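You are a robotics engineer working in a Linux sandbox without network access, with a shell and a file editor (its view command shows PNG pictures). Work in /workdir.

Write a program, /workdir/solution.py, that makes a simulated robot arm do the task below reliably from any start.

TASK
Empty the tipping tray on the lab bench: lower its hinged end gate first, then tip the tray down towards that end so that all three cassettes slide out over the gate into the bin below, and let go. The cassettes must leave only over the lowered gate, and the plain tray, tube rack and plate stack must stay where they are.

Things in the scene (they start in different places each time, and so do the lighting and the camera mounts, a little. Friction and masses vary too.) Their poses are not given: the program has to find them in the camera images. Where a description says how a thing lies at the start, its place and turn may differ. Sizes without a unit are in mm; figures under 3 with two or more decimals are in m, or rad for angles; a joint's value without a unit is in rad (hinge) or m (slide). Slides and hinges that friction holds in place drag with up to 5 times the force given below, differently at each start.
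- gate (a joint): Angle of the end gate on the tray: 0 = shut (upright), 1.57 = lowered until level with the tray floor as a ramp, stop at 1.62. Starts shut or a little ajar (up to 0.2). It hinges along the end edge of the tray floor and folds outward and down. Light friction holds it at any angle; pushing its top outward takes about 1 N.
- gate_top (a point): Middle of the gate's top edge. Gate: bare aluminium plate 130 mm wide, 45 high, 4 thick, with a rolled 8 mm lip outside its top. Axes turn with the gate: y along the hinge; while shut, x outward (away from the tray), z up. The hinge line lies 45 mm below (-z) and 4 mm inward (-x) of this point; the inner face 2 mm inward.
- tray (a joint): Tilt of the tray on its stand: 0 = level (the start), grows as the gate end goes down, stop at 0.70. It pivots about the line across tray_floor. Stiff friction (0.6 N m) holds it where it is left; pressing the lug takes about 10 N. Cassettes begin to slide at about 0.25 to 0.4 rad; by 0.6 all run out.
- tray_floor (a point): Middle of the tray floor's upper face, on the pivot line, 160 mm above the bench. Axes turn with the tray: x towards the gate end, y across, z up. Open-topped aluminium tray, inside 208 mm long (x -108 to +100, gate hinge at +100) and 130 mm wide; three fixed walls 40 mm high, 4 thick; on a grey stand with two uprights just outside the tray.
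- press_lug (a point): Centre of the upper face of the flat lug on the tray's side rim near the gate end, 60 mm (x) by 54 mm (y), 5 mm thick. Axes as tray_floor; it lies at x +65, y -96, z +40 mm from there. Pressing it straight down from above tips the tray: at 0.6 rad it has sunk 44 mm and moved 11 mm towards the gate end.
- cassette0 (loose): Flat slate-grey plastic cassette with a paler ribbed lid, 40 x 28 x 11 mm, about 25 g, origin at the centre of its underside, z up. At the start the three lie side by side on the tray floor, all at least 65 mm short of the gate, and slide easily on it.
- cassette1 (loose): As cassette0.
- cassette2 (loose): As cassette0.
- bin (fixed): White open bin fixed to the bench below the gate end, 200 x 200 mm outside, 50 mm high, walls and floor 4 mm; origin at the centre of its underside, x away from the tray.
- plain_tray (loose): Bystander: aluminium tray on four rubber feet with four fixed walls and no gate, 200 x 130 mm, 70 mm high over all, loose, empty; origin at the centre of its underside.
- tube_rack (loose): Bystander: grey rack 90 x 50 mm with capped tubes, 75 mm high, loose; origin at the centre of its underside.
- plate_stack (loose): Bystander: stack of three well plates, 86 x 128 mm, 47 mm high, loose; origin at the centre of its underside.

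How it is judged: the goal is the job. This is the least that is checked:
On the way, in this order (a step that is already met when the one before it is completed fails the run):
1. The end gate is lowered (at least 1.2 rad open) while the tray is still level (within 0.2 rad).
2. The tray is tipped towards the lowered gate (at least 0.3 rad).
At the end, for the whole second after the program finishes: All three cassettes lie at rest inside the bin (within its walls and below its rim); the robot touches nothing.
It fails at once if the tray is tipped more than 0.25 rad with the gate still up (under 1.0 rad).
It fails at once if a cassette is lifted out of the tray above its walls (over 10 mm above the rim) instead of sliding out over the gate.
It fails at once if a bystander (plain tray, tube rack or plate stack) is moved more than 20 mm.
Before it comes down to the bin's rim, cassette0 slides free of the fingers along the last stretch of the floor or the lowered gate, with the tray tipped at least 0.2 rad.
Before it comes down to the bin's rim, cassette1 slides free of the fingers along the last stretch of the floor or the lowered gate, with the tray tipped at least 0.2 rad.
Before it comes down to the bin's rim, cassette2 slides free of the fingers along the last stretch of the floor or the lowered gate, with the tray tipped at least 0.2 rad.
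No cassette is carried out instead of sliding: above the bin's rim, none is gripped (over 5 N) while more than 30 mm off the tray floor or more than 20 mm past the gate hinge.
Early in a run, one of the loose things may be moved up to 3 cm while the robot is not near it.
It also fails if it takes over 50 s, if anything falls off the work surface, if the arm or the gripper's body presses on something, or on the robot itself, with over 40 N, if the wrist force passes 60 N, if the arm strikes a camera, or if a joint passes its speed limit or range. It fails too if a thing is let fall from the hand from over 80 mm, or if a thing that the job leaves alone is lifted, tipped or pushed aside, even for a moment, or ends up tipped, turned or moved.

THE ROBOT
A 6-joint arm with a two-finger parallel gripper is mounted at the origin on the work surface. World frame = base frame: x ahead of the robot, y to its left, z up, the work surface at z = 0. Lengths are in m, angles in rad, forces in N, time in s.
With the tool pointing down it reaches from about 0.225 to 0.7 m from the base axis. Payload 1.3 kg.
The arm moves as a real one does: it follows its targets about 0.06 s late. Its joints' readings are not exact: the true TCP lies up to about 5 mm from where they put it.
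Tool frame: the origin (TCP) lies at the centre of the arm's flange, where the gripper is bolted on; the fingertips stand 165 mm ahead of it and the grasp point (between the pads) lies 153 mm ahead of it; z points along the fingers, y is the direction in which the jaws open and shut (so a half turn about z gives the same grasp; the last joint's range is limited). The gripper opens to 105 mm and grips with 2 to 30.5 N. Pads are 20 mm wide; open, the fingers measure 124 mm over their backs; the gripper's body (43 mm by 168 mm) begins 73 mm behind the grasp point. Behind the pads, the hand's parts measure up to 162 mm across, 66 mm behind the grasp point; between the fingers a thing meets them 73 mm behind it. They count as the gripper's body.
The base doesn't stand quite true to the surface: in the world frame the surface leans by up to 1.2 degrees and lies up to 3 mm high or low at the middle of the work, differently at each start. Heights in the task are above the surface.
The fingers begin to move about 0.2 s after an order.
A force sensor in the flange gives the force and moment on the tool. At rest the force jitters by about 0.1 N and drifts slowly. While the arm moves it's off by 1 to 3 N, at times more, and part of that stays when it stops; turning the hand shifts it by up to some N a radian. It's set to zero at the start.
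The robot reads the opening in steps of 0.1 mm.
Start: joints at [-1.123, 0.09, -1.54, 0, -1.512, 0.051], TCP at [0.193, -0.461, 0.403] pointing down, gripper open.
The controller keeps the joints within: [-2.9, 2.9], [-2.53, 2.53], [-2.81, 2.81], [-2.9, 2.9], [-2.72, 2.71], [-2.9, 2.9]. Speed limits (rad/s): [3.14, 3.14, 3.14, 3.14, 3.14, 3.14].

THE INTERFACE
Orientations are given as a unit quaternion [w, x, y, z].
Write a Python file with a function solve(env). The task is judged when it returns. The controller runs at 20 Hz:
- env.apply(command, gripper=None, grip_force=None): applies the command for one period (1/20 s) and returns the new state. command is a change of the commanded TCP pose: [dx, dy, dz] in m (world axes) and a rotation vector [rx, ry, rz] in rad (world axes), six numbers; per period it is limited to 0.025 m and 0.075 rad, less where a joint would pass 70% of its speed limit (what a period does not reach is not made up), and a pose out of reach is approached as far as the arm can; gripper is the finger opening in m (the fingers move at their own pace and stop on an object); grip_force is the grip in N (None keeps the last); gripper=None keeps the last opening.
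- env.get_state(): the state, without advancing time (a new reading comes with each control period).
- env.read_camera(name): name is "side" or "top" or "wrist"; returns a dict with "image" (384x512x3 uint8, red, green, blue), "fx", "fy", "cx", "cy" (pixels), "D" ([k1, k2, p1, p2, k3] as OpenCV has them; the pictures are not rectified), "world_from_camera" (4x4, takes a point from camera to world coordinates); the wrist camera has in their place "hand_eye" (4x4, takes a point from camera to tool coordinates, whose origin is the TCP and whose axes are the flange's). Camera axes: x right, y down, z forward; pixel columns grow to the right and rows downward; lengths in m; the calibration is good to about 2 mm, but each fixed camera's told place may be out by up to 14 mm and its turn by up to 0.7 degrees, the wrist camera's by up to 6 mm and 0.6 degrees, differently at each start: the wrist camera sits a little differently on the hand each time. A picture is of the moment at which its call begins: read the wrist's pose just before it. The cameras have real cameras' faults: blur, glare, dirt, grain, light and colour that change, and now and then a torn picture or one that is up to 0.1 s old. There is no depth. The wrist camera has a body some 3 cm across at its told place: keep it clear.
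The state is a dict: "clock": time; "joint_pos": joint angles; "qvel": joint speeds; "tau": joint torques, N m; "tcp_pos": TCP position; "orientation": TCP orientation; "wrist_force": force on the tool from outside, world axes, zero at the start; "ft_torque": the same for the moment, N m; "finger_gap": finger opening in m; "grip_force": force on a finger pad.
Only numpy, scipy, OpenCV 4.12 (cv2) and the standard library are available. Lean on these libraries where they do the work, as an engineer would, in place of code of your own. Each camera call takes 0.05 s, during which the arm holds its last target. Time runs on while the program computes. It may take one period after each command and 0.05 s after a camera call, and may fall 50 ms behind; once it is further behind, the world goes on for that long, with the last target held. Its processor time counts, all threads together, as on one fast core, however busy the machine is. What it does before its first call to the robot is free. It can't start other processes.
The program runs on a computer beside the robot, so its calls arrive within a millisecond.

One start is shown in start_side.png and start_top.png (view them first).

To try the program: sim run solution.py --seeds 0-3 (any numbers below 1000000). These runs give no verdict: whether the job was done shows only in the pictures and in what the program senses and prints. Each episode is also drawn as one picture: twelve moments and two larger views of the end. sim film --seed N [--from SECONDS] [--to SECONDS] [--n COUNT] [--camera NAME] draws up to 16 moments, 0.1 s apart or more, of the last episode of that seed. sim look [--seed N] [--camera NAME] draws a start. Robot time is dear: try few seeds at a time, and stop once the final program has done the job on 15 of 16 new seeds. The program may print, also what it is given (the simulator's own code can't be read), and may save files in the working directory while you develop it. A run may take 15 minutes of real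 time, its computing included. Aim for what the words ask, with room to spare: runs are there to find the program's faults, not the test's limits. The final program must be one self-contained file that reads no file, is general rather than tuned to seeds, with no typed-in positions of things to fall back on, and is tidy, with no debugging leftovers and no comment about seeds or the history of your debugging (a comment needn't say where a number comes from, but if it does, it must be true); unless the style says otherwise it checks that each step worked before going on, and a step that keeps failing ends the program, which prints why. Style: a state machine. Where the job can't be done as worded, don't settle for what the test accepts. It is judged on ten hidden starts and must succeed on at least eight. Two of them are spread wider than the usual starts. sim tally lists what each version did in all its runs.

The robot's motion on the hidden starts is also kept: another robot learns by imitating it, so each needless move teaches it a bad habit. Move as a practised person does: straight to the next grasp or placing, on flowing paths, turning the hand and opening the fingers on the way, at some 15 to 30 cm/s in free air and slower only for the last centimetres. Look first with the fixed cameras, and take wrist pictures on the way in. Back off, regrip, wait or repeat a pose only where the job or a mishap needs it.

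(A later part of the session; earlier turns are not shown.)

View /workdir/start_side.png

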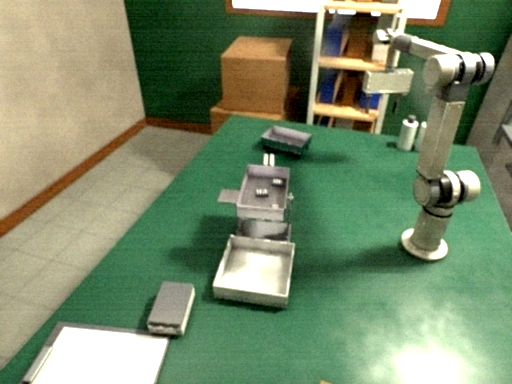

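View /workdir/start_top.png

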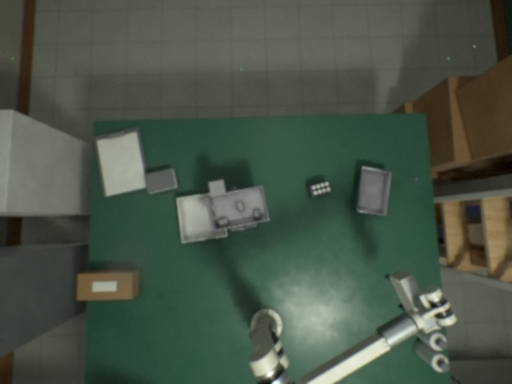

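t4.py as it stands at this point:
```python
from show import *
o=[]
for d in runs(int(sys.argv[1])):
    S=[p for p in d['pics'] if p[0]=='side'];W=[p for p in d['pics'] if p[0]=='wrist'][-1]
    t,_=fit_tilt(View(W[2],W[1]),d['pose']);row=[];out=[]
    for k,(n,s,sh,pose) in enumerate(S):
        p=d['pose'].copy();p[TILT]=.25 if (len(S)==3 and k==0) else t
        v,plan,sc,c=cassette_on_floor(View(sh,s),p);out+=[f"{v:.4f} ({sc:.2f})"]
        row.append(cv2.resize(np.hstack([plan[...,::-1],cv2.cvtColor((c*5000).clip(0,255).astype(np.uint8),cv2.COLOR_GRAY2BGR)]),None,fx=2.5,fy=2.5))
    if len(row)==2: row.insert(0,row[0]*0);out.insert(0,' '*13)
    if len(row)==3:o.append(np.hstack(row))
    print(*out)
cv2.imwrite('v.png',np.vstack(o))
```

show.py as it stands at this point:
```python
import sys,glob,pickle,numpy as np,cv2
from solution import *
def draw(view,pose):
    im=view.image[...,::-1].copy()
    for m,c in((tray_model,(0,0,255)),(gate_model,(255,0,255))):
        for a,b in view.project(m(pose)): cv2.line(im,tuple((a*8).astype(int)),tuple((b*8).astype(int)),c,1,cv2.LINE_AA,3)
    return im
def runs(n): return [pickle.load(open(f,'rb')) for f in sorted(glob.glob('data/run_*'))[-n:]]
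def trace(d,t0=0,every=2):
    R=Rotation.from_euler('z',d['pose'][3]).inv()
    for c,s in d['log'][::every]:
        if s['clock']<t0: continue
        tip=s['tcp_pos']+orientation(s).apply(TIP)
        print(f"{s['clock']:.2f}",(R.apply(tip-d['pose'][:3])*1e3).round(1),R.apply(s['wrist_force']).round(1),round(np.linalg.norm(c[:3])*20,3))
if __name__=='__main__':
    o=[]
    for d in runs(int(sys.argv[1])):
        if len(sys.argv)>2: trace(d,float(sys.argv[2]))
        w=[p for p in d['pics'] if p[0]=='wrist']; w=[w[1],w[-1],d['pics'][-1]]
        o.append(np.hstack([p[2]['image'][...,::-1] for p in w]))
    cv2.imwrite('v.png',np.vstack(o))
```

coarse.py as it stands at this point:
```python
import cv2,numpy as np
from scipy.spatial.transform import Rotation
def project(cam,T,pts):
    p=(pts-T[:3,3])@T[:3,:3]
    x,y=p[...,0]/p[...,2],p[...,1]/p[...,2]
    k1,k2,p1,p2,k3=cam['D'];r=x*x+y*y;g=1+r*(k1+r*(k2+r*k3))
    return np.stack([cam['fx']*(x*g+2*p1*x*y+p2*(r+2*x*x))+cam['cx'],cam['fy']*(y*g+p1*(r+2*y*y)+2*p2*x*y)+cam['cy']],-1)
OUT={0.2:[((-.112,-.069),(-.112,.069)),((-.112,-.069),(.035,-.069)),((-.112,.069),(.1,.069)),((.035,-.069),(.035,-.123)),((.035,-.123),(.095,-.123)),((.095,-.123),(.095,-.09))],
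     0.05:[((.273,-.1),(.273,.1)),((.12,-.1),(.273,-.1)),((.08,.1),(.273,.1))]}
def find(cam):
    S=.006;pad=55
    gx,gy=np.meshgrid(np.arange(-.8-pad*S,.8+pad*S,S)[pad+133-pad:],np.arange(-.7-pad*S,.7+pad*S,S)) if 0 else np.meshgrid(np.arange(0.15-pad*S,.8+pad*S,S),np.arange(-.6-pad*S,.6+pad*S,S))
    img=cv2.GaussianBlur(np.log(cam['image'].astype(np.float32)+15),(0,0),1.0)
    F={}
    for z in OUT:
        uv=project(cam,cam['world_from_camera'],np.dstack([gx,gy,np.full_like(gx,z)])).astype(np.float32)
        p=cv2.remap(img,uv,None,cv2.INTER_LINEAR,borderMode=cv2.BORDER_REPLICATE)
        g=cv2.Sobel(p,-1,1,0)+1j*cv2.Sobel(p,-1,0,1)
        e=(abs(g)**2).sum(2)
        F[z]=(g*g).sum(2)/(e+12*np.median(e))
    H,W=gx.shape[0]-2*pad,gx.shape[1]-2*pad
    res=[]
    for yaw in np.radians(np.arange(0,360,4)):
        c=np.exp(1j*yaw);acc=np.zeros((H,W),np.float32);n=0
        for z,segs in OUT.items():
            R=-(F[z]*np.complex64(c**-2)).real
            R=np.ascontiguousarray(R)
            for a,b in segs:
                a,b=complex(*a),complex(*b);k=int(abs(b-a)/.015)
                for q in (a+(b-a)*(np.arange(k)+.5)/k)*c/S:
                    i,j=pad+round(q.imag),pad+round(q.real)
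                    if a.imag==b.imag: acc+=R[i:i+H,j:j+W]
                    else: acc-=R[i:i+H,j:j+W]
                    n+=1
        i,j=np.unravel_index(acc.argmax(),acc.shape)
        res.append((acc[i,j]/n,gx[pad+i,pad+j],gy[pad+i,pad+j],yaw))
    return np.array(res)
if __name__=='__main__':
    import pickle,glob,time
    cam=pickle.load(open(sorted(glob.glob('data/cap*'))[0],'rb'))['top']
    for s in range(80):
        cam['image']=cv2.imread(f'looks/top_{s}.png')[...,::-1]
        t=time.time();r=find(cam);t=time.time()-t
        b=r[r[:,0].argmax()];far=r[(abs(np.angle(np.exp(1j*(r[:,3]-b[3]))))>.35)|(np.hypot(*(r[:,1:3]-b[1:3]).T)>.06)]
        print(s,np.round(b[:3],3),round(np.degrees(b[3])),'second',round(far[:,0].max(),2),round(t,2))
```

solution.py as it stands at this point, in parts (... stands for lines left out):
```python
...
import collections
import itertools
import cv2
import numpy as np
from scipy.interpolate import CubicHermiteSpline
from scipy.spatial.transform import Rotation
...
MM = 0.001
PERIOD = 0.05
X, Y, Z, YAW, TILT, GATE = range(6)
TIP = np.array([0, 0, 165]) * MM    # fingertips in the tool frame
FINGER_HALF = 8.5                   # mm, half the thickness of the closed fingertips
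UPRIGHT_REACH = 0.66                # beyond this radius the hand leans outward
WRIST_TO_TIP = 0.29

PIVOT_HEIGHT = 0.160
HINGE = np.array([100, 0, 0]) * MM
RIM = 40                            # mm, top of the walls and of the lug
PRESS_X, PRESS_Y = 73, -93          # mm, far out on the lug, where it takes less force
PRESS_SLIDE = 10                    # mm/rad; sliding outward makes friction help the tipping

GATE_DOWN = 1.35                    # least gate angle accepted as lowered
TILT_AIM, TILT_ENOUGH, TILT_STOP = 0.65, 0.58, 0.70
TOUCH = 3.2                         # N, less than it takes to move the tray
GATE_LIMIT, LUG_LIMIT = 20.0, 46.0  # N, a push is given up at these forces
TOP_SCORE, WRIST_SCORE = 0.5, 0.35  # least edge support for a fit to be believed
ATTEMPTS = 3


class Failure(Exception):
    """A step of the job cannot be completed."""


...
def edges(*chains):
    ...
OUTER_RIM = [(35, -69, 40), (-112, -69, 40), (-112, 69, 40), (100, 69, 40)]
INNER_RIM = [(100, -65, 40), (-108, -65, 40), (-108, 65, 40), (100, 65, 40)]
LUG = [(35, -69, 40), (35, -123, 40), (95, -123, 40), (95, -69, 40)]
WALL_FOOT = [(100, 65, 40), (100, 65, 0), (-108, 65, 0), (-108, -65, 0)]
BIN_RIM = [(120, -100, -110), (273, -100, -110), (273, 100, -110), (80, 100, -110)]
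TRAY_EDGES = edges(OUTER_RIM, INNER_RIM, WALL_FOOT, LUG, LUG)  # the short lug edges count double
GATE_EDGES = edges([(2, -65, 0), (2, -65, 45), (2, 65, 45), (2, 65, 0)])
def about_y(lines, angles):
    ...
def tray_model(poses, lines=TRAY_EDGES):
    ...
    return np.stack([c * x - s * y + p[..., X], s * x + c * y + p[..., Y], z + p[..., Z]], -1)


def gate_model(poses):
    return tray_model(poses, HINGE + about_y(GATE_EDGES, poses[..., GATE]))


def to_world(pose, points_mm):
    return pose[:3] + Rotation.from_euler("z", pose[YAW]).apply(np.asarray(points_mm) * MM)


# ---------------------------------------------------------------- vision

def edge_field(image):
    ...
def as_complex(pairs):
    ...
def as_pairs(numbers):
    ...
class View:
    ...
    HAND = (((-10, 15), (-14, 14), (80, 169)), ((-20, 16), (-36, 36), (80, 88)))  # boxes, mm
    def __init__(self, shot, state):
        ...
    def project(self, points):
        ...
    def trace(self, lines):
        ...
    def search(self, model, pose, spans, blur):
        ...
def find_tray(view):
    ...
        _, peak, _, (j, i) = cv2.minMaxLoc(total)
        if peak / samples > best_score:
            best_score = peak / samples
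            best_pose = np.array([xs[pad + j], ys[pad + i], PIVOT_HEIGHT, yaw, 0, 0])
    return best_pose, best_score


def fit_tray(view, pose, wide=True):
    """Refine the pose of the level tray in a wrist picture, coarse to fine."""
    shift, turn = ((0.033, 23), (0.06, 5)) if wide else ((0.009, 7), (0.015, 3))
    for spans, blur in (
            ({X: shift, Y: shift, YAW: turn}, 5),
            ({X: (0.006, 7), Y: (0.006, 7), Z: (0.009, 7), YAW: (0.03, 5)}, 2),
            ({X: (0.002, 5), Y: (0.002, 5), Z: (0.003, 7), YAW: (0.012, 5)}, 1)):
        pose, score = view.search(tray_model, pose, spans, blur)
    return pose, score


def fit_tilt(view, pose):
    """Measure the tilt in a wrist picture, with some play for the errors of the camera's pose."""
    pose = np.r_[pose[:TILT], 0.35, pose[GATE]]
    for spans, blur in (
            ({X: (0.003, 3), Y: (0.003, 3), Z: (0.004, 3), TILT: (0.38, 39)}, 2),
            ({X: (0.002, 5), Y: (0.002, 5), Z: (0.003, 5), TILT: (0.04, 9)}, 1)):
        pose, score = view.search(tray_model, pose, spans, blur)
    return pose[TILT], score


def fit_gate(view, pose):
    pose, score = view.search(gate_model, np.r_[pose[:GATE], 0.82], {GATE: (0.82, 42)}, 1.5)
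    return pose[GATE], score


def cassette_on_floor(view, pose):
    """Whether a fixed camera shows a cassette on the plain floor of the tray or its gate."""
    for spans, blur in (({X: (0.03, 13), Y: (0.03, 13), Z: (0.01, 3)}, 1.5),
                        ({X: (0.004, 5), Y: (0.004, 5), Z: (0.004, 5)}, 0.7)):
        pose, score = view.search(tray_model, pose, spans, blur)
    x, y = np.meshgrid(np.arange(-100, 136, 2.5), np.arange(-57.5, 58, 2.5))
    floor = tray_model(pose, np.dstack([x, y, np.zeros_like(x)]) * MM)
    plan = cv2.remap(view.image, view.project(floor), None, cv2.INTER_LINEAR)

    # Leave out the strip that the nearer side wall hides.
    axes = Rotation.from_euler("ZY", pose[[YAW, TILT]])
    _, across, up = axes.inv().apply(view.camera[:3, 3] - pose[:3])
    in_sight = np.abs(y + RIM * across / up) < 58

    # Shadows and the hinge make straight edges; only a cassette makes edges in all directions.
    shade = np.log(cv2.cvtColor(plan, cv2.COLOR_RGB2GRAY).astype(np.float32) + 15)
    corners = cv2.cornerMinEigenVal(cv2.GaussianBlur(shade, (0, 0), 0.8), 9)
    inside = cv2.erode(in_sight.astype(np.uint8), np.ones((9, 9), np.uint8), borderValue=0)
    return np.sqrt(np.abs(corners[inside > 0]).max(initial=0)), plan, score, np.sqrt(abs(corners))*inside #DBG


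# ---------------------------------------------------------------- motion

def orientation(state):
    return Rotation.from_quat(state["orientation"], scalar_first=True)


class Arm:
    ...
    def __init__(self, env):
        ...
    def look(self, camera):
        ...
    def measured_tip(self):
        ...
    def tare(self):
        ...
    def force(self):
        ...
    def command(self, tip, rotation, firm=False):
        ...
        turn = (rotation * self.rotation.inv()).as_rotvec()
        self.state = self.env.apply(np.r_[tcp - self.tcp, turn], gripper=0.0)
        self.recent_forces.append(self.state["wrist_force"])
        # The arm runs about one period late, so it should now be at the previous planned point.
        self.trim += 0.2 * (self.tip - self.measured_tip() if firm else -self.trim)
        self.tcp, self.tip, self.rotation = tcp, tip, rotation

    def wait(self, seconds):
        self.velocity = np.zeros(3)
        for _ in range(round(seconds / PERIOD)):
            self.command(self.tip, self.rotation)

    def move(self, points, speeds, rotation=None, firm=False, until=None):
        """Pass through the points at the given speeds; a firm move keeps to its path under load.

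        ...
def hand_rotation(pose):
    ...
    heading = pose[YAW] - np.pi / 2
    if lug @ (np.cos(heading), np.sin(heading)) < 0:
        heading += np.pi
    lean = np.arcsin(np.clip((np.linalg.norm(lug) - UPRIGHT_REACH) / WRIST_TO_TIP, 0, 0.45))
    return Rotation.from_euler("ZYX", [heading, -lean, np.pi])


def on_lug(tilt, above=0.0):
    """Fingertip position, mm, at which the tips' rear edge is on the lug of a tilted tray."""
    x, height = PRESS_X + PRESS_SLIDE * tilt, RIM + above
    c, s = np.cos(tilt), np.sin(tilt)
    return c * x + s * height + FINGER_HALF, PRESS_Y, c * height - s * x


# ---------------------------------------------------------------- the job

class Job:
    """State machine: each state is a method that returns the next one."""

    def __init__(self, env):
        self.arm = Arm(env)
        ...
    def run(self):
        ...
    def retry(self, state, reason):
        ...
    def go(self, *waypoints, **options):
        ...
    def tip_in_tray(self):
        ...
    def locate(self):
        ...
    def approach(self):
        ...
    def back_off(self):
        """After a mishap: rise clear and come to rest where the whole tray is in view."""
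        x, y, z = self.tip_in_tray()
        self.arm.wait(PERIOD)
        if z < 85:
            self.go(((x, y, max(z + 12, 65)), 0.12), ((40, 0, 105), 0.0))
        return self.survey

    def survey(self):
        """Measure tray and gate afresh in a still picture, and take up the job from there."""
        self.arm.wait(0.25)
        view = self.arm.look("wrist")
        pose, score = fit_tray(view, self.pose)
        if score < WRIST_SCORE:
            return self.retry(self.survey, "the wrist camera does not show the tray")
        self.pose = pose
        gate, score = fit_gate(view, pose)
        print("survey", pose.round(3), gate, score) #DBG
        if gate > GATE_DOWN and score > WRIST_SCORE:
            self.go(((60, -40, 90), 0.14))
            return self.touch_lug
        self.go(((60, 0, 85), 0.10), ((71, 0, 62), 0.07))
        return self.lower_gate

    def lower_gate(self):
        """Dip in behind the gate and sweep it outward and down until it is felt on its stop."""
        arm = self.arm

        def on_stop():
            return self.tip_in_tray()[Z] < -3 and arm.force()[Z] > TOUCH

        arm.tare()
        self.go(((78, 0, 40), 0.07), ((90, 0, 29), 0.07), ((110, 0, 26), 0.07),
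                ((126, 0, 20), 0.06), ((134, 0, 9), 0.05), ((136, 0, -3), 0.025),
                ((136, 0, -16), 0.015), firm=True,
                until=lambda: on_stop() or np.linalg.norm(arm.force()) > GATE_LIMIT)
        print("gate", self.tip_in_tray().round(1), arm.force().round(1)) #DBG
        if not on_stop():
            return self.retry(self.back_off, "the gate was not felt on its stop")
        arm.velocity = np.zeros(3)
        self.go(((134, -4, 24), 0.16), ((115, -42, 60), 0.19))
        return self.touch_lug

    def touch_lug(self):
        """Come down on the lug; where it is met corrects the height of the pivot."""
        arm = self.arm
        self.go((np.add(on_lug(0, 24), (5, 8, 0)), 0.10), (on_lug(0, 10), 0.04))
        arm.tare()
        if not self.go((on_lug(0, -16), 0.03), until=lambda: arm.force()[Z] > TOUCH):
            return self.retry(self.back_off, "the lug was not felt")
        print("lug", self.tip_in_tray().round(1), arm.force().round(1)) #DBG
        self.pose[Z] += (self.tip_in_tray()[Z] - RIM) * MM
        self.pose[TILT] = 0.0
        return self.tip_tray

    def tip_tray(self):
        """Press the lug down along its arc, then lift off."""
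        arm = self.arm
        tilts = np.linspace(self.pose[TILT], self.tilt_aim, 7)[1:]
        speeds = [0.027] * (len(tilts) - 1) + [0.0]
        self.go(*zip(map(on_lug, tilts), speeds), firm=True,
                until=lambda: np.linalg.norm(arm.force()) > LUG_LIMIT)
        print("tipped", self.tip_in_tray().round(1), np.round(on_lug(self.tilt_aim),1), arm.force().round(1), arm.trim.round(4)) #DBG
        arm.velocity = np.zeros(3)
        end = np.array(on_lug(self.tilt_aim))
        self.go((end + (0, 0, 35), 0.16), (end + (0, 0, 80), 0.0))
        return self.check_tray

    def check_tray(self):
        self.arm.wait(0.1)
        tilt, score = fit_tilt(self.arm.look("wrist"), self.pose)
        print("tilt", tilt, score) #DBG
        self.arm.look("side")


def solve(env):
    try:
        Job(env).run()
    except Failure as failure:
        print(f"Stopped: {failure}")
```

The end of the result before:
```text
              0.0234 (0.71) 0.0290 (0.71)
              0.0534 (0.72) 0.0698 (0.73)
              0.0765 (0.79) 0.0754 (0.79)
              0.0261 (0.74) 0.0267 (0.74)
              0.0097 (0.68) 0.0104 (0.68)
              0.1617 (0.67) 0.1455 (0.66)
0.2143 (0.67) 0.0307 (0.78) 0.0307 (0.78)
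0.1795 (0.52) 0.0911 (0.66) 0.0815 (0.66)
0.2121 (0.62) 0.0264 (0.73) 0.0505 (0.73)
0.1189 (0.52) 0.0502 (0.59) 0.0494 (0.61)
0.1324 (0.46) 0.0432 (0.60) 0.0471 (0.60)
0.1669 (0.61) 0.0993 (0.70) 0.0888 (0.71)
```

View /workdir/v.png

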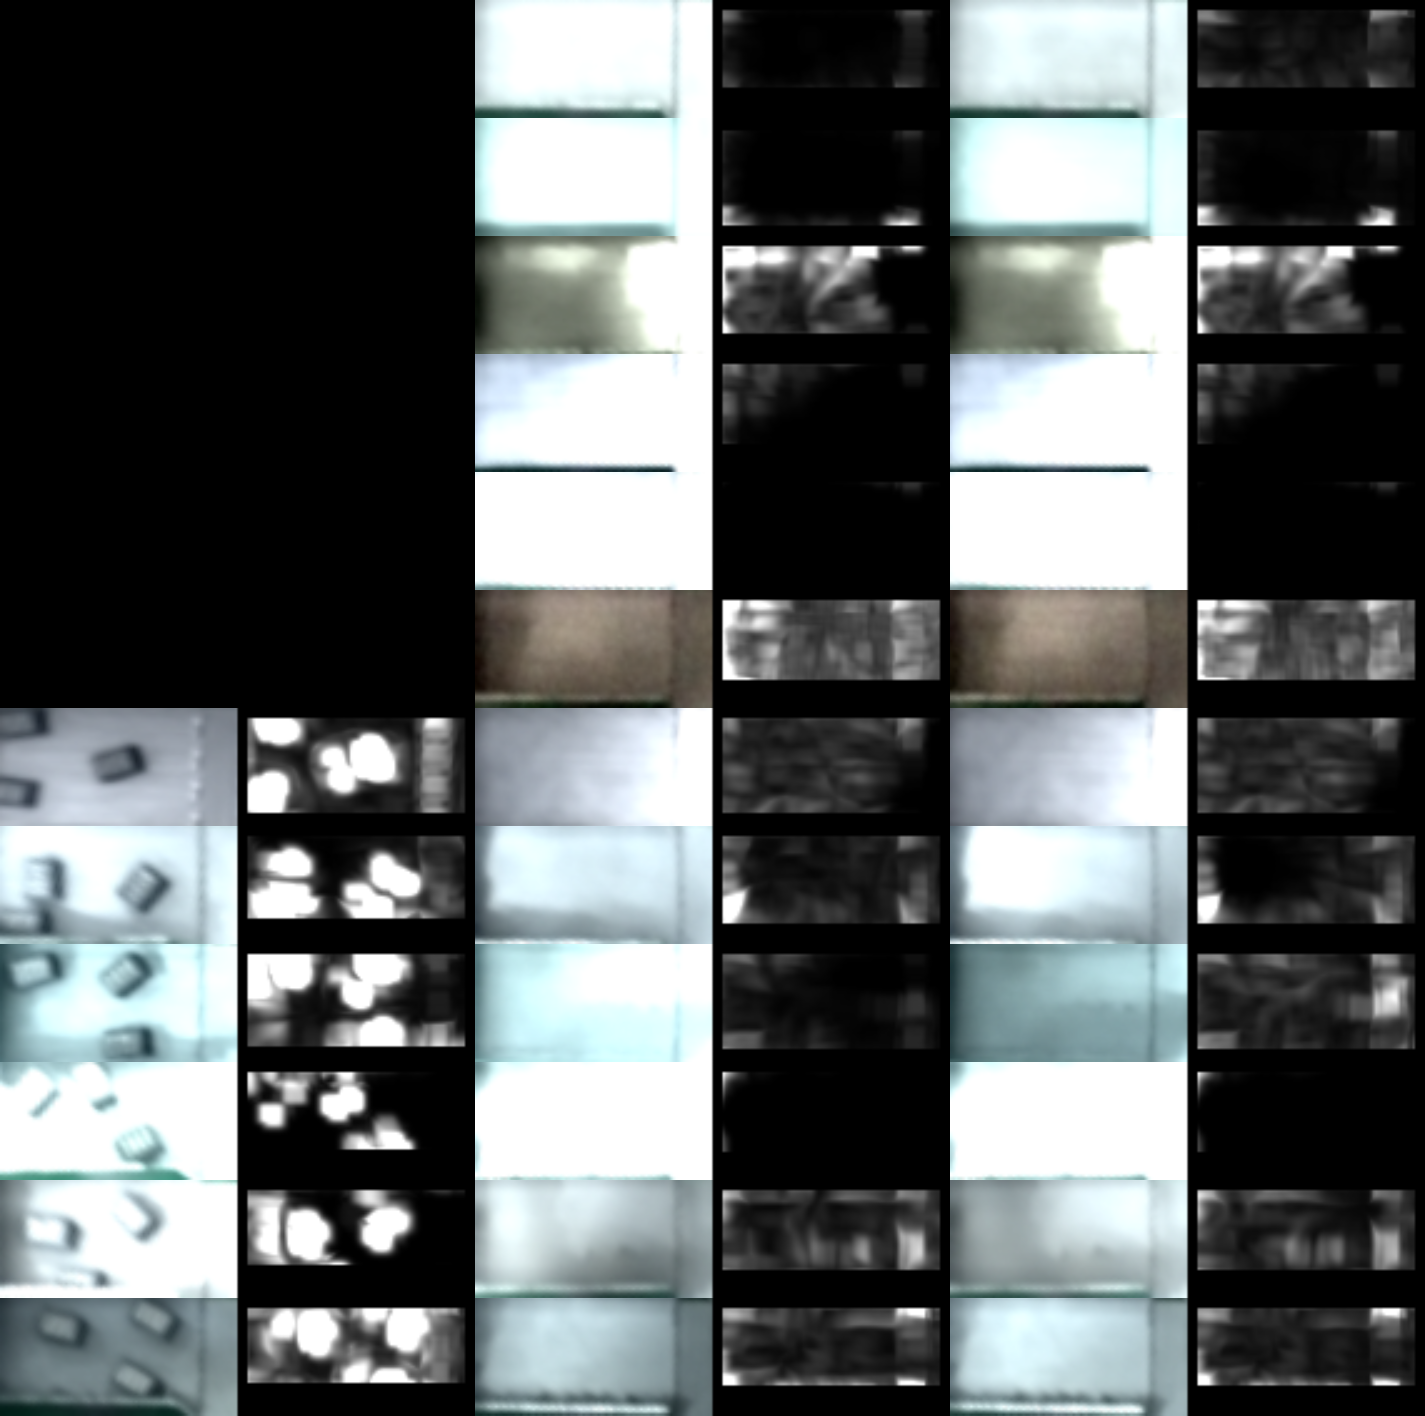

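```bash
cd /workdir; python3 - <<'E'
s=open('solution.py').read()
a=s.index('    # Shadows and the hinge');b=s.index('# ---------------------------------------------------------------- motion')
s=s[:a]+'''    # Shadows and the hinge make long bands; a cassette is a dark spot both along and across.
    grey = cv2.GaussianBlur(cv2.cvtColor(plan, cv2.COLOR_RGB2GRAY), (0, 0), 1.2)
    grey = np.where(in_sight, grey, np.median(grey)).astype(np.float32)
    depth = np.minimum(*(cv2.morphologyEx(grey, cv2.MORPH_BLACKHAT, np.ones(shape, np.uint8))
                         for shape in ((1, 21), (21, 1))))
    c=depth/(np.median(grey)+15)
    return c.max(), plan, score, c/8 #DBG


'''+s[b:]
s=s.replace("np.arange(-100, 136, 2.5), np.arange(-57.5, 58, 2.5)","np.arange(-92, 136, 2.5), np.arange(-55, 56, 2.5)").replace("up) < 58","up) < 56")
open('solution.py','w').write(s)
E
python3 t4.py 12
```

View /workdir/v.png

```text
              0.0669 (0.71) 0.0669 (0.71)
              0.2148 (0.72) 0.2189 (0.73)
              0.2460 (0.79) 0.2460 (0.79)
              0.1037 (0.74) 0.1037 (0.74)
              0.0296 (0.68) 0.0333 (0.68)
              0.1667 (0.67) 0.1364 (0.66)
0.4800 (0.67) 0.0807 (0.78) 0.0727 (0.78)
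0.4564 (0.52) 0.1909 (0.66) 0.2134 (0.66)
0.4667 (0.62) 0.0692 (0.73) 0.1548 (0.73)
0.4000 (0.52) 0.2630 (0.59) 0.2481 (0.61)
0.4507 (0.46) 0.0905 (0.60) 0.1134 (0.60)
0.5000 (0.61) 0.2246 (0.70) 0.1963 (0.71)
```

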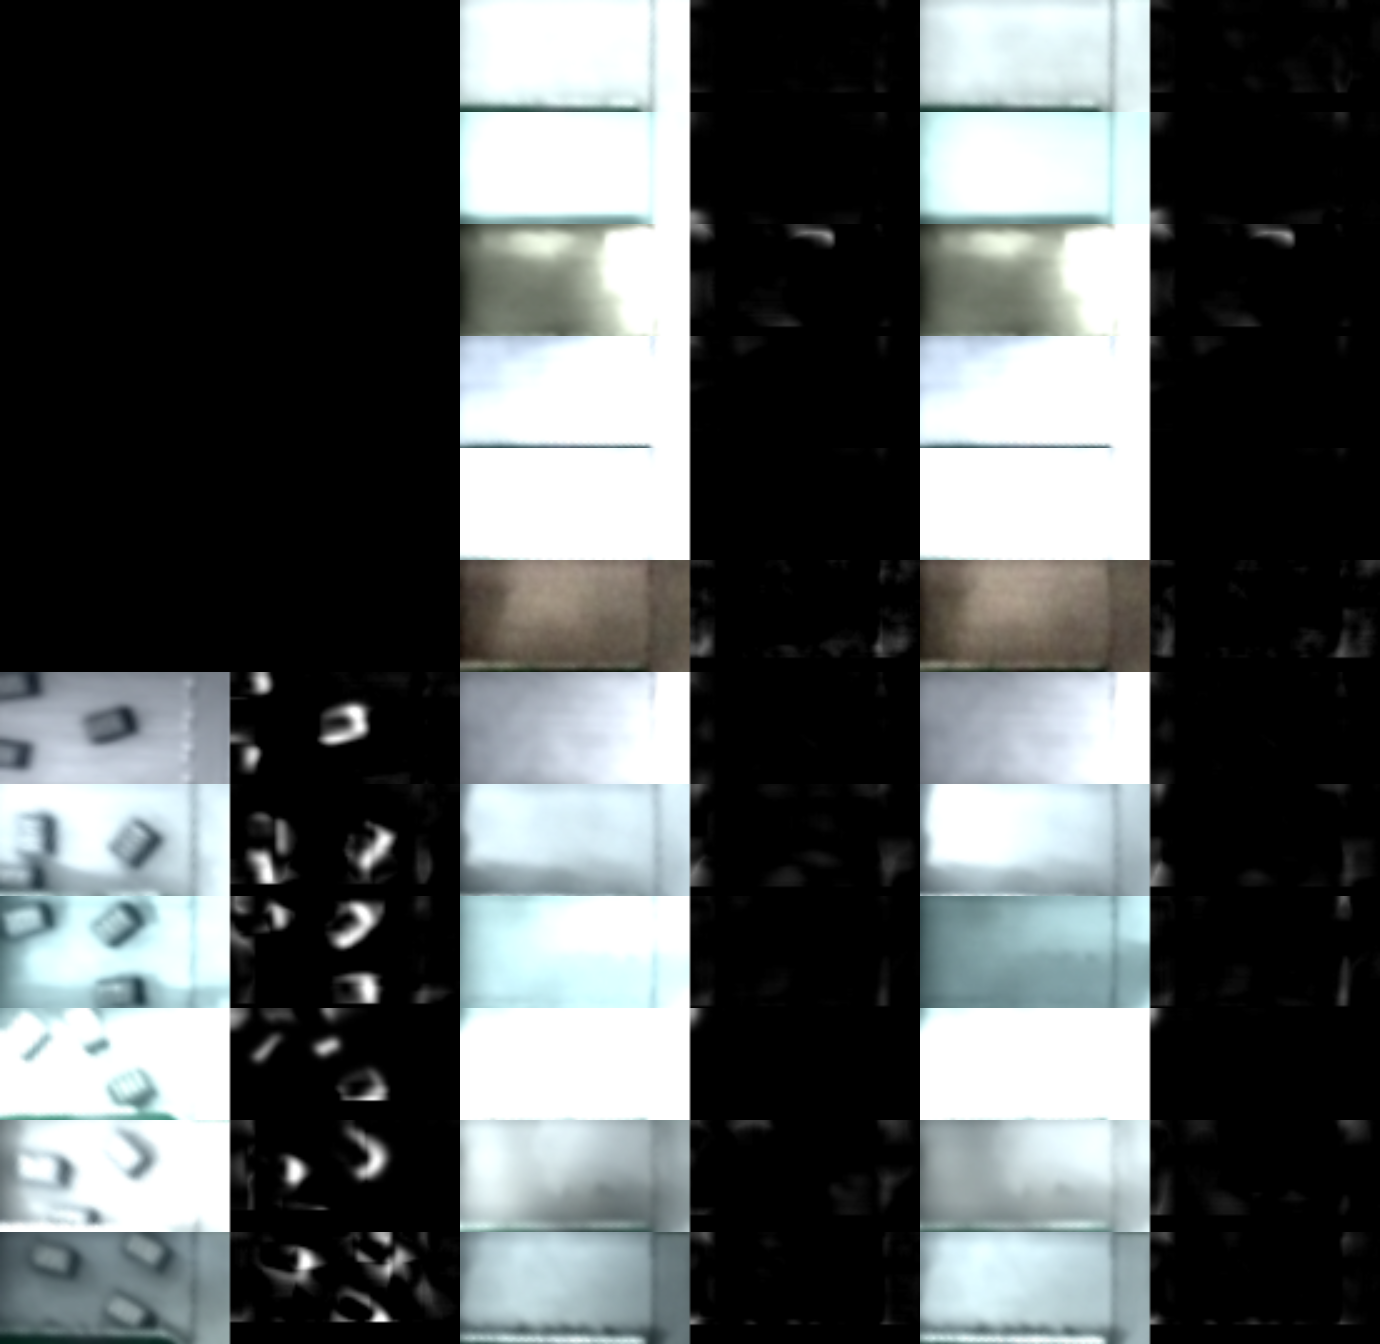

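```bash
cd /workdir; python3 - <<'E'
s=open('solution.py').read()
a=s.index('    grey = cv2.GaussianBlur');b=s.index('# ---------------------------------------------------------------- motion')
s=s[:a]+'''    grey = cv2.GaussianBlur(cv2.cvtColor(plan, cv2.COLOR_RGB2GRAY), (0, 0), 1.2)
    shade = np.log(np.where(in_sight, grey, np.median(grey)) + 15.0)
    darkness = np.minimum(*(cv2.morphologyEx(shade, cv2.MORPH_BLACKHAT, np.ones(shape, np.uint8))
                            for shape in ((1, 21), (21, 1))))
    print("dark", darkness[x > -78].max()) #DBG
    return darkness[x > -78].max() > CASSETTE_DARKNESS


'''+s[b:]
s=s.replace("        pose, score = view.search(tray_model, pose, spans, blur)\n    x, y","        pose, _ = view.search(tray_model, pose, spans, blur)\n    x, y")
s=s.replace("TOP_SCORE, WRIST_SCORE = 0.5, 0.35  # least edge support for a fit to be believed\n","TOP_SCORE, WRIST_SCORE = 0.4, 0.35  # least edge support for a fit to be believed\nCASSETTE_DARKNESS = 0.33            # log brightness by which a cassette stands out from the floor\n")
s=s.replace("TILT_STOP = 0.65,","TILT_STOP = 0.66,").replace("(136, 0, -16)","(136, 0, -20)").replace("on_lug(0, -16)","on_lug(0, -20)")
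a=s.index('    def tip_tray');b=s.index('def solve')
s=s[:a]+'''    def tip_tray(self):
        """Press the lug down along its arc, then let go."""
        arm = self.arm
        tilts = np.linspace(self.pose[TILT], self.tilt_aim, 7)[1:]
        speeds = [0.027] * (len(tilts) - 1) + [0.0]
        self.go(*zip(map(on_lug, tilts), speeds), firm=True,
                until=lambda: np.linalg.norm(arm.force()) > LUG_LIMIT)
        print("tipped", self.tip_in_tray().round(1), arm.force().round(1), arm.trim.round(4)) #DBG
        arm.halt()
        here = self.tip_in_tray()
        self.go((here + (0, 0, 35), 0.16), (here + (0, 0, 80), 0.0))
        return self.check_tilt

    def check_tilt(self):
        """The wrist camera must show the tray steep enough for every cassette to run."""
        self.arm.wait(0.1)
        tilt, score = fit_tilt(self.arm.look("wrist"), self.pose)
        print("tilt", tilt, score) #DBG
        if score < WRIST_SCORE:
            return self.retry(self.check_tilt, "the wrist camera does not show the tipped tray")
        self.pose[TILT] = tilt
        if tilt < TILT_ENOUGH:
            return self.retry(self.return_to_lug, "the tray is not tipped far enough")
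        return self.check_empty

    def check_empty(self):
        """The side camera must show a bare floor; a cassette on its way is given time to leave."""
        for _ in range(ATTEMPTS):
            if not cassette_on_floor(self.arm.look("side"), self.pose):
                print(f"Done: gate lowered, tray tipped to {self.pose[TILT]:.2f} rad and empty.")
                return None
            self.arm.wait(0.3)
        return self.retry(self.return_to_lug, "a cassette is still in the tray")

    def return_to_lug(self):
        """After a mishap: come down on the lug again, to press the tray as far as its stop."""
        self.tilt_aim = TILT_STOP + 0.02
        self.pose[TILT] = min(self.pose[TILT], TILT_AIM)
        touch = np.array(on_lug(self.pose[TILT]))
        self.go((touch + (0, 0, 40), 0.12), (touch + (0, 0, 8), 0.03))
        self.arm.tare()
        return self.tip_tray


'''+s[b:]
s=s.replace("        arm.velocity = np.zeros(3)\n","        arm.halt()\n").replace("        self.arm.wait(PERIOD)\n","        self.arm.halt()\n")
s=s.replace('''    def wait(self, seconds):
        self.velocity = np.zeros(3)
''','''    def halt(self):
        """Let the next path start from rest."""
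        self.velocity = np.zeros(3)

    def wait(self, seconds):
        self.halt()
''')
s=s.replace("        self.pose[TILT] = 0.0\n","")
open('solution.py','w').write(s)
E
sed -i 's/EXTRA = True/EXTRA = False/' wrap.txt
cat > t5.py <<'E'
from show import *
for d in runs(12):
    S=[p for p in d['pics'] if p[0]=='side'];W=[p for p in d['pics'] if p[0]=='wrist'][-1]
    t,_=fit_tilt(View(W[2],W[1]),d['pose'])
    for k,(n,s,sh,pose) in enumerate(S[:-1]):
        l=len(S)==3 and k==0
        p=d['pose'].copy();p[TILT]=.25 if l else t
        print('loaded' if l else 'empty ',end=' ');cassette_on_floor(View(sh,s),p)
cam=pickle.load(open(sorted(glob.glob('data/cap*'))[0],'rb'))['top'];R=[]
for s in range(80):
    cam['image']=np.ascontiguousarray(cv2.imread(f'looks/top_{s}.png')[...,::-1])
    p,sc=find_tray(View(cam,None));R.append([*p[:2],np.degrees(p[3]),sc])
print(np.min(R,0),np.max(R,0))
E
python3 t5.py
# forced mishaps: first gate sweep too high, then first press too shallow
cat solution.py wrap.txt > dev.py; cat >> dev.py <<'E'
TILT_AIM = 0.2
_lg = Job.lower_gate
def lg(self):
    if not self.setbacks: self.pose[Z] += 0.030
    return _lg(self)
Job.lower_gate = lg
E
sim run dev.py --seeds 12
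# forced mishap: gate lowered but treated as not felt; cassette reported once more than it is there
cat solution.py wrap.txt > dev.py; cat >> dev.py <<'E'
_lg = Job.lower_gate
def lg(self):
    global TOUCH
    TOUCH = 3.2 if self.setbacks else 30
    r = _lg(self); TOUCH = 3.2
    return r
Job.lower_gate = lg
_c = cassette_on_floor; N=[0]
def cassette_on_floor(v,p):
    N[0]+=1
    return _c(v,p) or N[0]<=3
E
sim run dev.py --seeds 13
```

```text
empty  dark 0.049190244190771004
empty  dark 0.1042037775300022
empty  dark 0.2592196077880189
empty  dark 0.04348511193973881
empty  dark 0.03007745523727845
empty  dark 0.23556607131276763
loaded dark 0.8197099038683744
empty  dark 0.07076907088820761
loaded dark 0.8350277677953892
empty  dark 0.10129133405110036
loaded dark 0.8354634027402001
empty  dark 0.08535984895115689
loaded dark 0.5596157879354227
empty  dark 0.019048194970694432
loaded dark 0.6469851387967829
empty  dark 0.10601819407679702
loaded dark 0.6931471805599454
empty  dark 0.14864102401628898
[ 0.45       -0.174      72.          0.63117654] [  0.636        0.138      108.           0.86560217]
seed 12: ran (11.55 s, 0.05 s of it while the program computed)
  peaks (forces smoothed over 0.04 s; joint_speed as a share of its limit): {'wrist_N': 0.97, 'joint_speed': 0.2}
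  printed:
    top [0.54  0.042 0.16  1.326 0.    0.   ] 0.8290231382692015
    fit [ 540.    34.   161.  1380.5] 0.6229703671464296
    fit [ 540.    36.   160.  1380.5] 0.6875221252441406
    fit [ 541.    36.   160.5 1383.5] 0.7069896289280483
    gate [ 1.362e+02  1.000e-01 -1.930e+01] [-0.1 -0.5  0.3]
    Trying again: the gate was not felt on its stop
    Trying again: the wrist camera does not show the tray
    Trying again: the wrist camera does not show the tray
    Stopped: the wrist camera does not show the tray
seed 12 drawn, picture: /workdir/pics/film_19_12.png
1 run
seed 13: ran (21.68 s, 0.08 s of it while the program computed)
  peaks (forces smoothed over 0.04 s; joint_speed as a share of its limit): {'wrist_N': 9.54, 'joint_speed': 0.21}
  printed:
    top [0.6   0.114 0.16  1.396 0.    0.   ] 0.6299284897841416
    fit [ 586.    94.   160.  1435.3] 0.6493880369952906
    fit [ 587.    97.   160.  1426.3] 0.6697101368623621
    fit [ 586.5   96.5  158.  1430.8] 0.7069049604011305
    gate [135.6  -0.6 -18.9] [-2.4 -2.3  7.8]
    Trying again: the gate was not felt on its stop
    survey [0.585 0.095 0.161 1.452 0.    0.   ] 0.48 0.4273616566377528
    gate [136.2   0.2 -19.3] [ 0.  -0.1  0.5]
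    Trying again: the gate was not felt on its stop
    survey [0.585 0.095 0.161 1.452 0.    0.   ] 0.48 0.43618233063641715
    gate [136.2   0.2 -19.3] [-0.2  0.4 -0.1]
    Stopped: the gate was not felt on its stop
seed 13 drawn, picture: /workdir/pics/film_20_13.png
1 run
```

```bash
cd /workdir; cat > t6.py <<'E'
from show import *
o=[]
def survey(v,pose):
    pose=np.r_[pose[:Z],PIVOT_HEIGHT,pose[YAW],0,0]
    pose,_=fit_tray(v,pose)
    pose[TILT]=.1
    for spans,blur in (({X:(.006,5),Y:(.006,5),Z:(.009,7),TILT:(.12,13)},2),({X:(.002,5),Y:(.002,5),Z:(.003,5),YAW:(.012,3),TILT:(.02,5)},1)):
        pose,sc=v.search(tray_model,pose,spans,blur)
    return pose,sc
for d in runs(2):
    n,s,sh,pose=d['pics'][4];v=View(sh,s);p,sc=survey(v,pose);print(p,sc)
    print([round(v.search(gate_model,np.r_[p[:5],g],{},1.5)[1],2) for g in np.arange(0,1.7,.05)])
    p[GATE],sg=fit_gate(v,p);print(p[GATE],sg)
    o.append(cv2.resize(draw(v,p),None,fx=2,fy=2))
cv2.imwrite('v.png',np.hstack(o))
E
python3 t6.py | sed 's/np.float..//g'
```

View /workdir/v.png

```text
[0.541      0.037      0.161      1.38045023 0.01       0.        ] 0.7939121351329559
[(0.15), (0.13), (0.17), (0.45), (0.54), (0.57), (0.6), (0.61), (0.43), (0.19), (0.05), (0.04), (0.04), (-0.02), (0.04), (0.03), (0.02), (-0.02), (-0.03), (-0.03), (-0.01), (-0.06), (-0.07), (-0.05), (-0.08), (-0.05), (-0.09), (-0.08), (-0.05), (-0.04), (-0.04), (-0.03), (-0.07), (-0.07)]
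0.32 0.646490732828776
[0.5865    0.0955    0.158     1.4397634 0.13      0.       ] 0.7458311888548705
[(0.22), (0.18), (0.15), (0.13), (0.11), (0.13), (0.13), (0.18), (0.2), (0.26), (0.45), (0.58), (0.52), (0.42), (0.3), (0.21), (0.18), (0.16), (0.16), (0.17), (0.18), (0.23), (0.22), (0.26), (0.28), (0.34), (0.35), (0.36), (0.43), (0.55), (0.69), (0.79), (0.75), (0.59)]
1.56 0.7934164720423081
```

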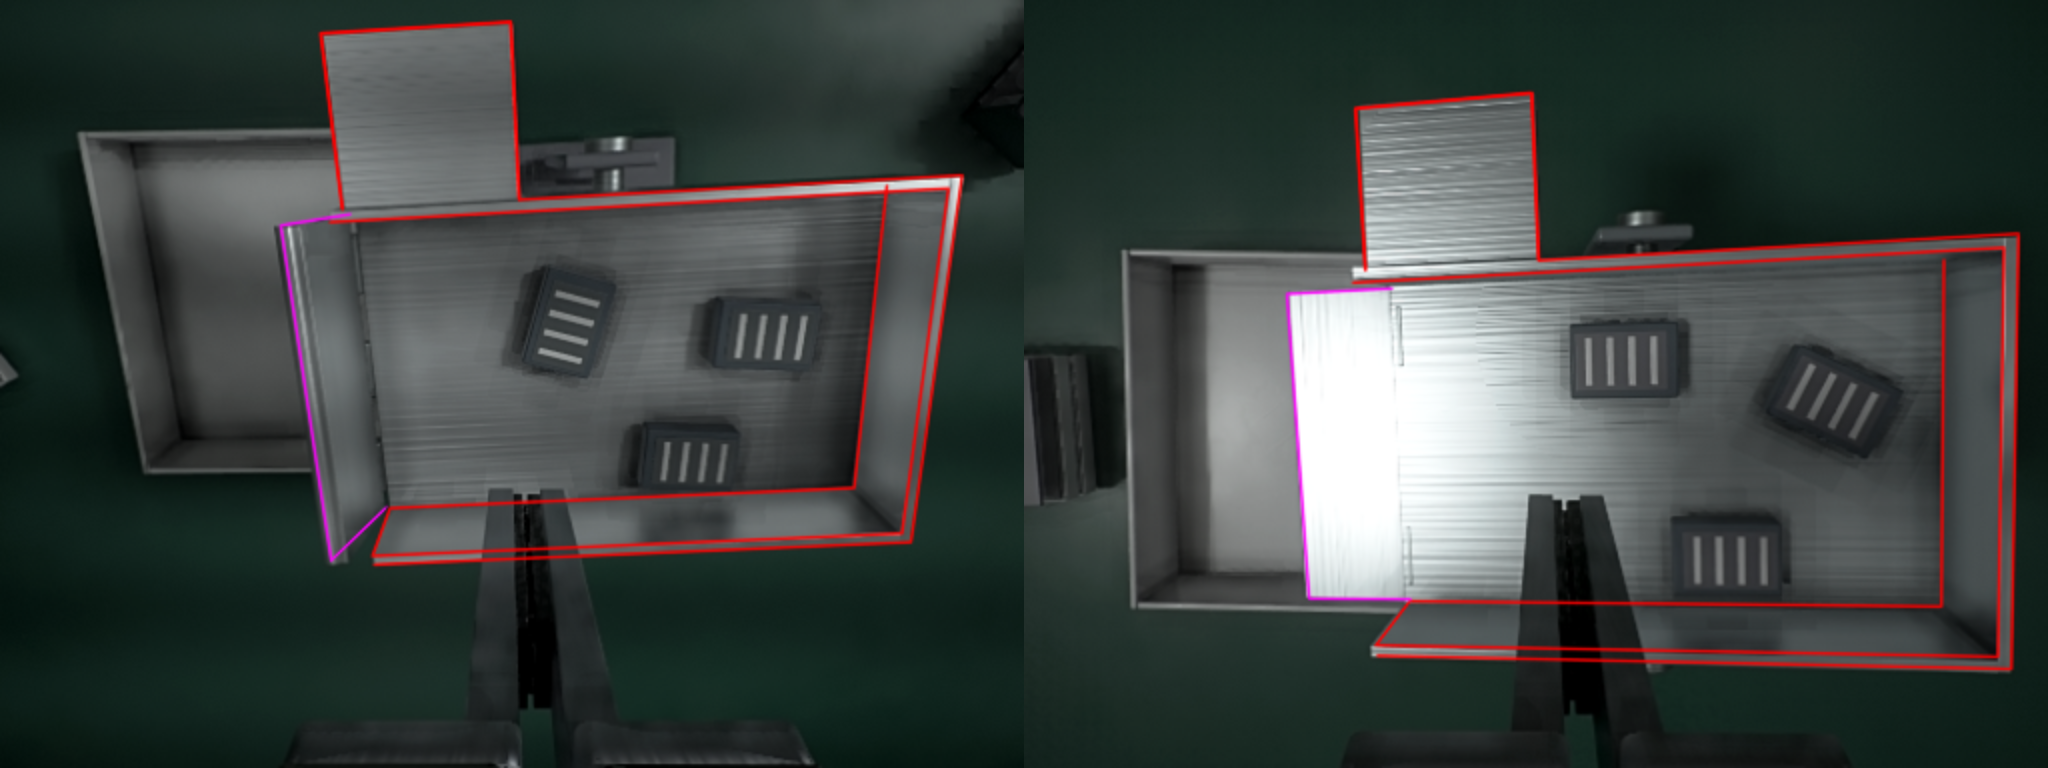

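```bash
cd /workdir; python3 - <<'E'
s=open('solution.py').read()
a=s.index('def fit_tray');b=s.index('def fit_gate')
s=s[:a]+'''def refine(view, pose, *stages):
    """Fit the tray's edges coarse to fine; each stage is (spans, blur in pixels)."""
    for spans, blur in stages:
        pose, score = view.search(tray_model, pose, spans, blur)
    return pose, score


def fit_tray(view, pose, wide=True):
    """Fit the place and heading of the tray to a wrist picture."""
    shift, turn = ((0.033, 23), (0.06, 5)) if wide else ((0.009, 7), (0.015, 3))
    return refine(view, pose,
                  ({X: shift, Y: shift, YAW: turn}, 5),
                  ({X: (0.006, 7), Y: (0.006, 7), Z: (0.009, 7), YAW: (0.03, 5)}, 2),
                  ({X: (0.002, 5), Y: (0.002, 5), Z: (0.003, 7), YAW: (0.012, 5)}, 1))


def fit_tilt(view, pose):
    """Fit the tilt of the tray to a wrist picture, with some play in its place."""
    return refine(view, np.r_[pose[:TILT], TILT_STOP / 2, pose[GATE]],
                  ({X: (0.003, 3), Y: (0.003, 3), Z: (0.006, 5), TILT: (0.38, 39)}, 2),
                  ({X: (0.002, 5), Y: (0.002, 5), Z: (0.003, 5), YAW: (0.012, 3),
                    TILT: (0.03, 7)}, 1))


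'''+s[b:]
s=s.replace('''def fit_gate(view, pose):
''','''def fit_gate(view, pose):
    """The gate's angle in a wrist picture, and its edge support."""
''')
s=s.replace('''    for spans, blur in (({X: (0.03, 13), Y: (0.03, 13), Z: (0.01, 3)}, 1.5),
                        ({X: (0.004, 5), Y: (0.004, 5), Z: (0.004, 5)}, 0.7)):
        pose, _ = view.search(tray_model, pose, spans, blur)
''','''    pose, _ = refine(view, pose,
                     ({X: (0.03, 13), Y: (0.03, 13), Z: (0.01, 3)}, 1.5),
                     ({X: (0.004, 5), Y: (0.004, 5), Z: (0.004, 5)}, 0.7))
''')
a=s.index('def on_lug');b=s.index('# ---------------------------------------------------------------- the job')
s=s[:a]+'''def on_lug(tilt, above=0.0):
    """Fingertip position, mm, at which the tips' rear edge is on the lug of a tilted tray."""
    return tilted((PRESS_X + PRESS_SLIDE * tilt, PRESS_Y, RIM), tilt) + (FINGER_HALF, 0, above)


'''+s[b:]
s=s.replace('''def to_world(''','''def tilted(point, tilt):
    return Rotation.from_euler("y", tilt).apply(point)


def to_world(''')
s=s.replace('''        pose, score = fit_tray(view, self.pose)
        if score < WRIST_SCORE:
            return self.retry(self.survey''','''        pose, _ = fit_tray(view, np.r_[self.pose[:Z], PIVOT_HEIGHT, self.pose[YAW:]])
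        pose, score = fit_tilt(view, pose)
        if score < WRIST_SCORE:
            return self.retry(self.survey''')
a=s.index('    def lower_gate');b=s.index('    def tip_tray')
s=s[:a]+'''    def lower_gate(self):
        """Dip in behind the gate and sweep it outward and down until it is felt on its stop."""
        arm, tilt = self.arm, self.pose[TILT]

        def on_stop():
            return tilted(self.tip_in_tray(), -tilt)[Z] < -3 and arm.force()[Z] > TOUCH

        arm.tare()
        self.go(*((tilted(point, tilt), speed) for point, speed in GATE_SWEEP), firm=True,
                until=lambda: on_stop() or np.linalg.norm(arm.force()) > GATE_LIMIT)
        print("gate", self.tip_in_tray().round(1), arm.force().round(1)) #DBG
        arm.halt()
        if not on_stop():
            return self.retry(self.back_off, "the gate was not felt on its stop")
        self.go(((134, -4, 24), 0.16), ((115, -42, 60), 0.19))
        return self.touch_lug

    def touch_lug(self):
        """Come down on the lug; where it is met corrects the height of the pivot."""
        arm, lug = self.arm, on_lug(self.pose[TILT])
        self.go((lug + (5, 8, 24), 0.10), (lug + (0, 0, 10), 0.04))
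        arm.tare()
        if not self.go((lug - (0, 0, 20), 0.03), until=lambda: arm.force()[Z] > TOUCH):
            return self.retry(self.back_off, "the lug was not felt")
        print("lug", self.tip_in_tray().round(1), arm.force().round(1)) #DBG
        self.pose[Z] += (self.tip_in_tray() - lug)[Z] * MM
        return self.tip_tray

'''+s[b:]
s=s.replace("def on_lug(tilt, above=0.0)","def on_lug(tilt)").replace("(FINGER_HALF, 0, above)","(FINGER_HALF, 0, 0)")
s=s.replace('''
GATE_DOWN =''','''
# Fingertip waypoints (mm, m/s): in above the cassettes, then out along the falling gate.
GATE_SWEEP = (((78, 0, 40), 0.07), ((90, 0, 29), 0.07), ((110, 0, 26), 0.07),
              ((126, 0, 20), 0.06), ((134, 0, 9), 0.05), ((136, 0, -3), 0.025),
              ((136, 0, -20), 0.015))

GATE_DOWN =''')
s=s.replace('''        tilt, score = fit_tilt(self.arm.look("wrist"), self.pose)
        print("tilt", tilt, score) #DBG''','''        seen, score = fit_tilt(self.arm.look("wrist"), self.pose)
        print("tilt", seen[TILT], score) #DBG''').replace('''        self.pose[TILT] = tilt
        if tilt < TILT_ENOUGH''','''        self.pose[TILT] = seen[TILT]
        if seen[TILT] < TILT_ENOUGH''')
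s=s.replace('''        touch = np.array(on_lug(self.pose[TILT]))
        self.go((touch + (0, 0, 40), 0.12), (touch + (0, 0, 8), 0.03))''','''        lug = on_lug(self.pose[TILT])
        self.go((lug + (0, 0, 40), 0.12), (lug + (0, 0, 8), 0.03))''')
s=s.replace("CASSETTE_DARKNESS = 0.33 ","CASSETTE_DARKNESS = 0.38 ")
open('solution.py','w').write(s)
E
python3 - <<'E'
from show import *
for d in runs(14)[:12]:
    W=[p for p in d['pics'] if p[0]=='wrist'][-1];p,sc=fit_tilt(View(W[2],W[1]),d['pose']);print(round(p[4],2),round(sc,2),end=' | ')
E
cat solution.py wrap.txt > dev.py; cat >> dev.py <<'E'
TILT_AIM = 0.2
_lg = Job.lower_gate
def lg(self):
    if not self.setbacks: self.pose[Z] += 0.030
    return _lg(self)
Job.lower_gate = lg
E
sim run dev.py --seeds 12
cat solution.py wrap.txt > dev.py; cat >> dev.py <<'E'
_lg = Job.lower_gate
def lg(self):
    global TOUCH
    TOUCH = 3.2 if self.setbacks else 30
    r = _lg(self); TOUCH = 3.2
    return r
Job.lower_gate = lg
_c = cassette_on_floor; N=[0]
def cassette_on_floor(v,p):
    N[0]+=1
    return _c(v,p) or N[0]<=3
E
sim run dev.py --seeds 13; python3 show.py 2
```

View /workdir/v.png

```text
0.5 0.72 | 0.46 0.73 | 0.66 0.75 | 0.68 0.73 | 0.66 0.83 | 0.69 0.65 | 0.67 0.78 | 0.64 0.57 | 0.62 0.64 | 0.63 0.8 | 0.69 0.77 | 0.62 0.75 | seed 12: ran (22.55 s, 0.05 s of it while the program computed)
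  peaks (forces smoothed over 0.04 s; joint_speed as a share of its limit): {'wrist_N': 13.19, 'joint_speed': 0.21}
  printed:
    top [0.54  0.042 0.16  1.326 0.    0.   ] 0.8290231382692015
    fit [ 540.    34.   161.  1380.5] 0.6229703671464296
    fit [ 540.    36.   160.  1380.5] 0.6875221252441406
    fit [ 541.    36.   160.5 1383.5] 0.7069896289280483
    gate [ 1.362e+02  1.000e-01 -1.930e+01] [-0.1 -0.5  0.3]
    Trying again: the gate was not felt on its stop
    survey [0.541 0.037 0.161 1.38  0.01  0.   ] 0.32 0.646490732828776
    gate [135.2   0.9  -7.7] [-1.6 -0.9  3.5]
    lug [ 80.5 -95.9  36.2] [-0.9  0.5  9.5]
    tipped [ 90.6 -93.8  25.1] [ 3.3 -3.3 11.5] [-0.0053  0.0054 -0.0063]
    tilt 0.19 0.7524054845174154
    Trying again: the tray is not tipped far enough
    tipped [ 95.7 -92.4 -23.3] [-0.3  4.  10.1] [-0.0046 -0.004  -0.0129]
    tilt 0.73 0.687063267356471
    dark 0.15906469462968786
    Done: gate lowered, tray tipped to 0.73 rad and empty.
seed 12 drawn, picture: /workdir/pics/film_21_12.png
1 run
seed 13: ran (20.38 s, 0.08 s of it while the program computed)
  peaks (forces smoothed over 0.04 s; joint_speed as a share of its limit): {'wrist_N': 13.64, 'joint_speed': 0.21}
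  printed:
    top [0.6   0.114 0.16  1.396 0.    0.   ] 0.6299284897841416
    fit [ 586.    94.   160.  1435.3] 0.6493880369952906
    fit [ 587.    97.   160.  1426.3] 0.6697101368623621
    fit [ 586.5   96.5  158.  1430.8] 0.7069049604011305
    gate [135.6  -0.6 -18.9] [-2.4 -2.3  7.8]
    Trying again: the gate was not felt on its stop
    survey [0.587 0.096 0.158 1.44  0.13  0.   ] 1.56 0.7934164720423081
    lug [ 85.9 -96.3  29.8] [-2.2 -1.2  5.9]
    tipped [ 98.1 -91.7 -18. ] [-0.1  7.2 10. ] [-0.0052 -0.0051 -0.0125]
    tilt 0.68 0.8281835740612399
    dark 0.12675170563914406
    dark 0.13083960095881064
    dark 0.14310084364067333
    Trying again: a cassette is still in the tray
    tipped [ 96.8 -95.1 -17.9] [-2.4  2.5 11.1] [-0.0019 -0.0001 -0.0039]
    tilt 0.7 0.8145361869565902
    dark 0.13976194237515926
    Done: gate lowered, tray tipped to 0.70 rad and empty.
seed 13 drawn, picture: /workdir/pics/film_22_13.png
1 run
```

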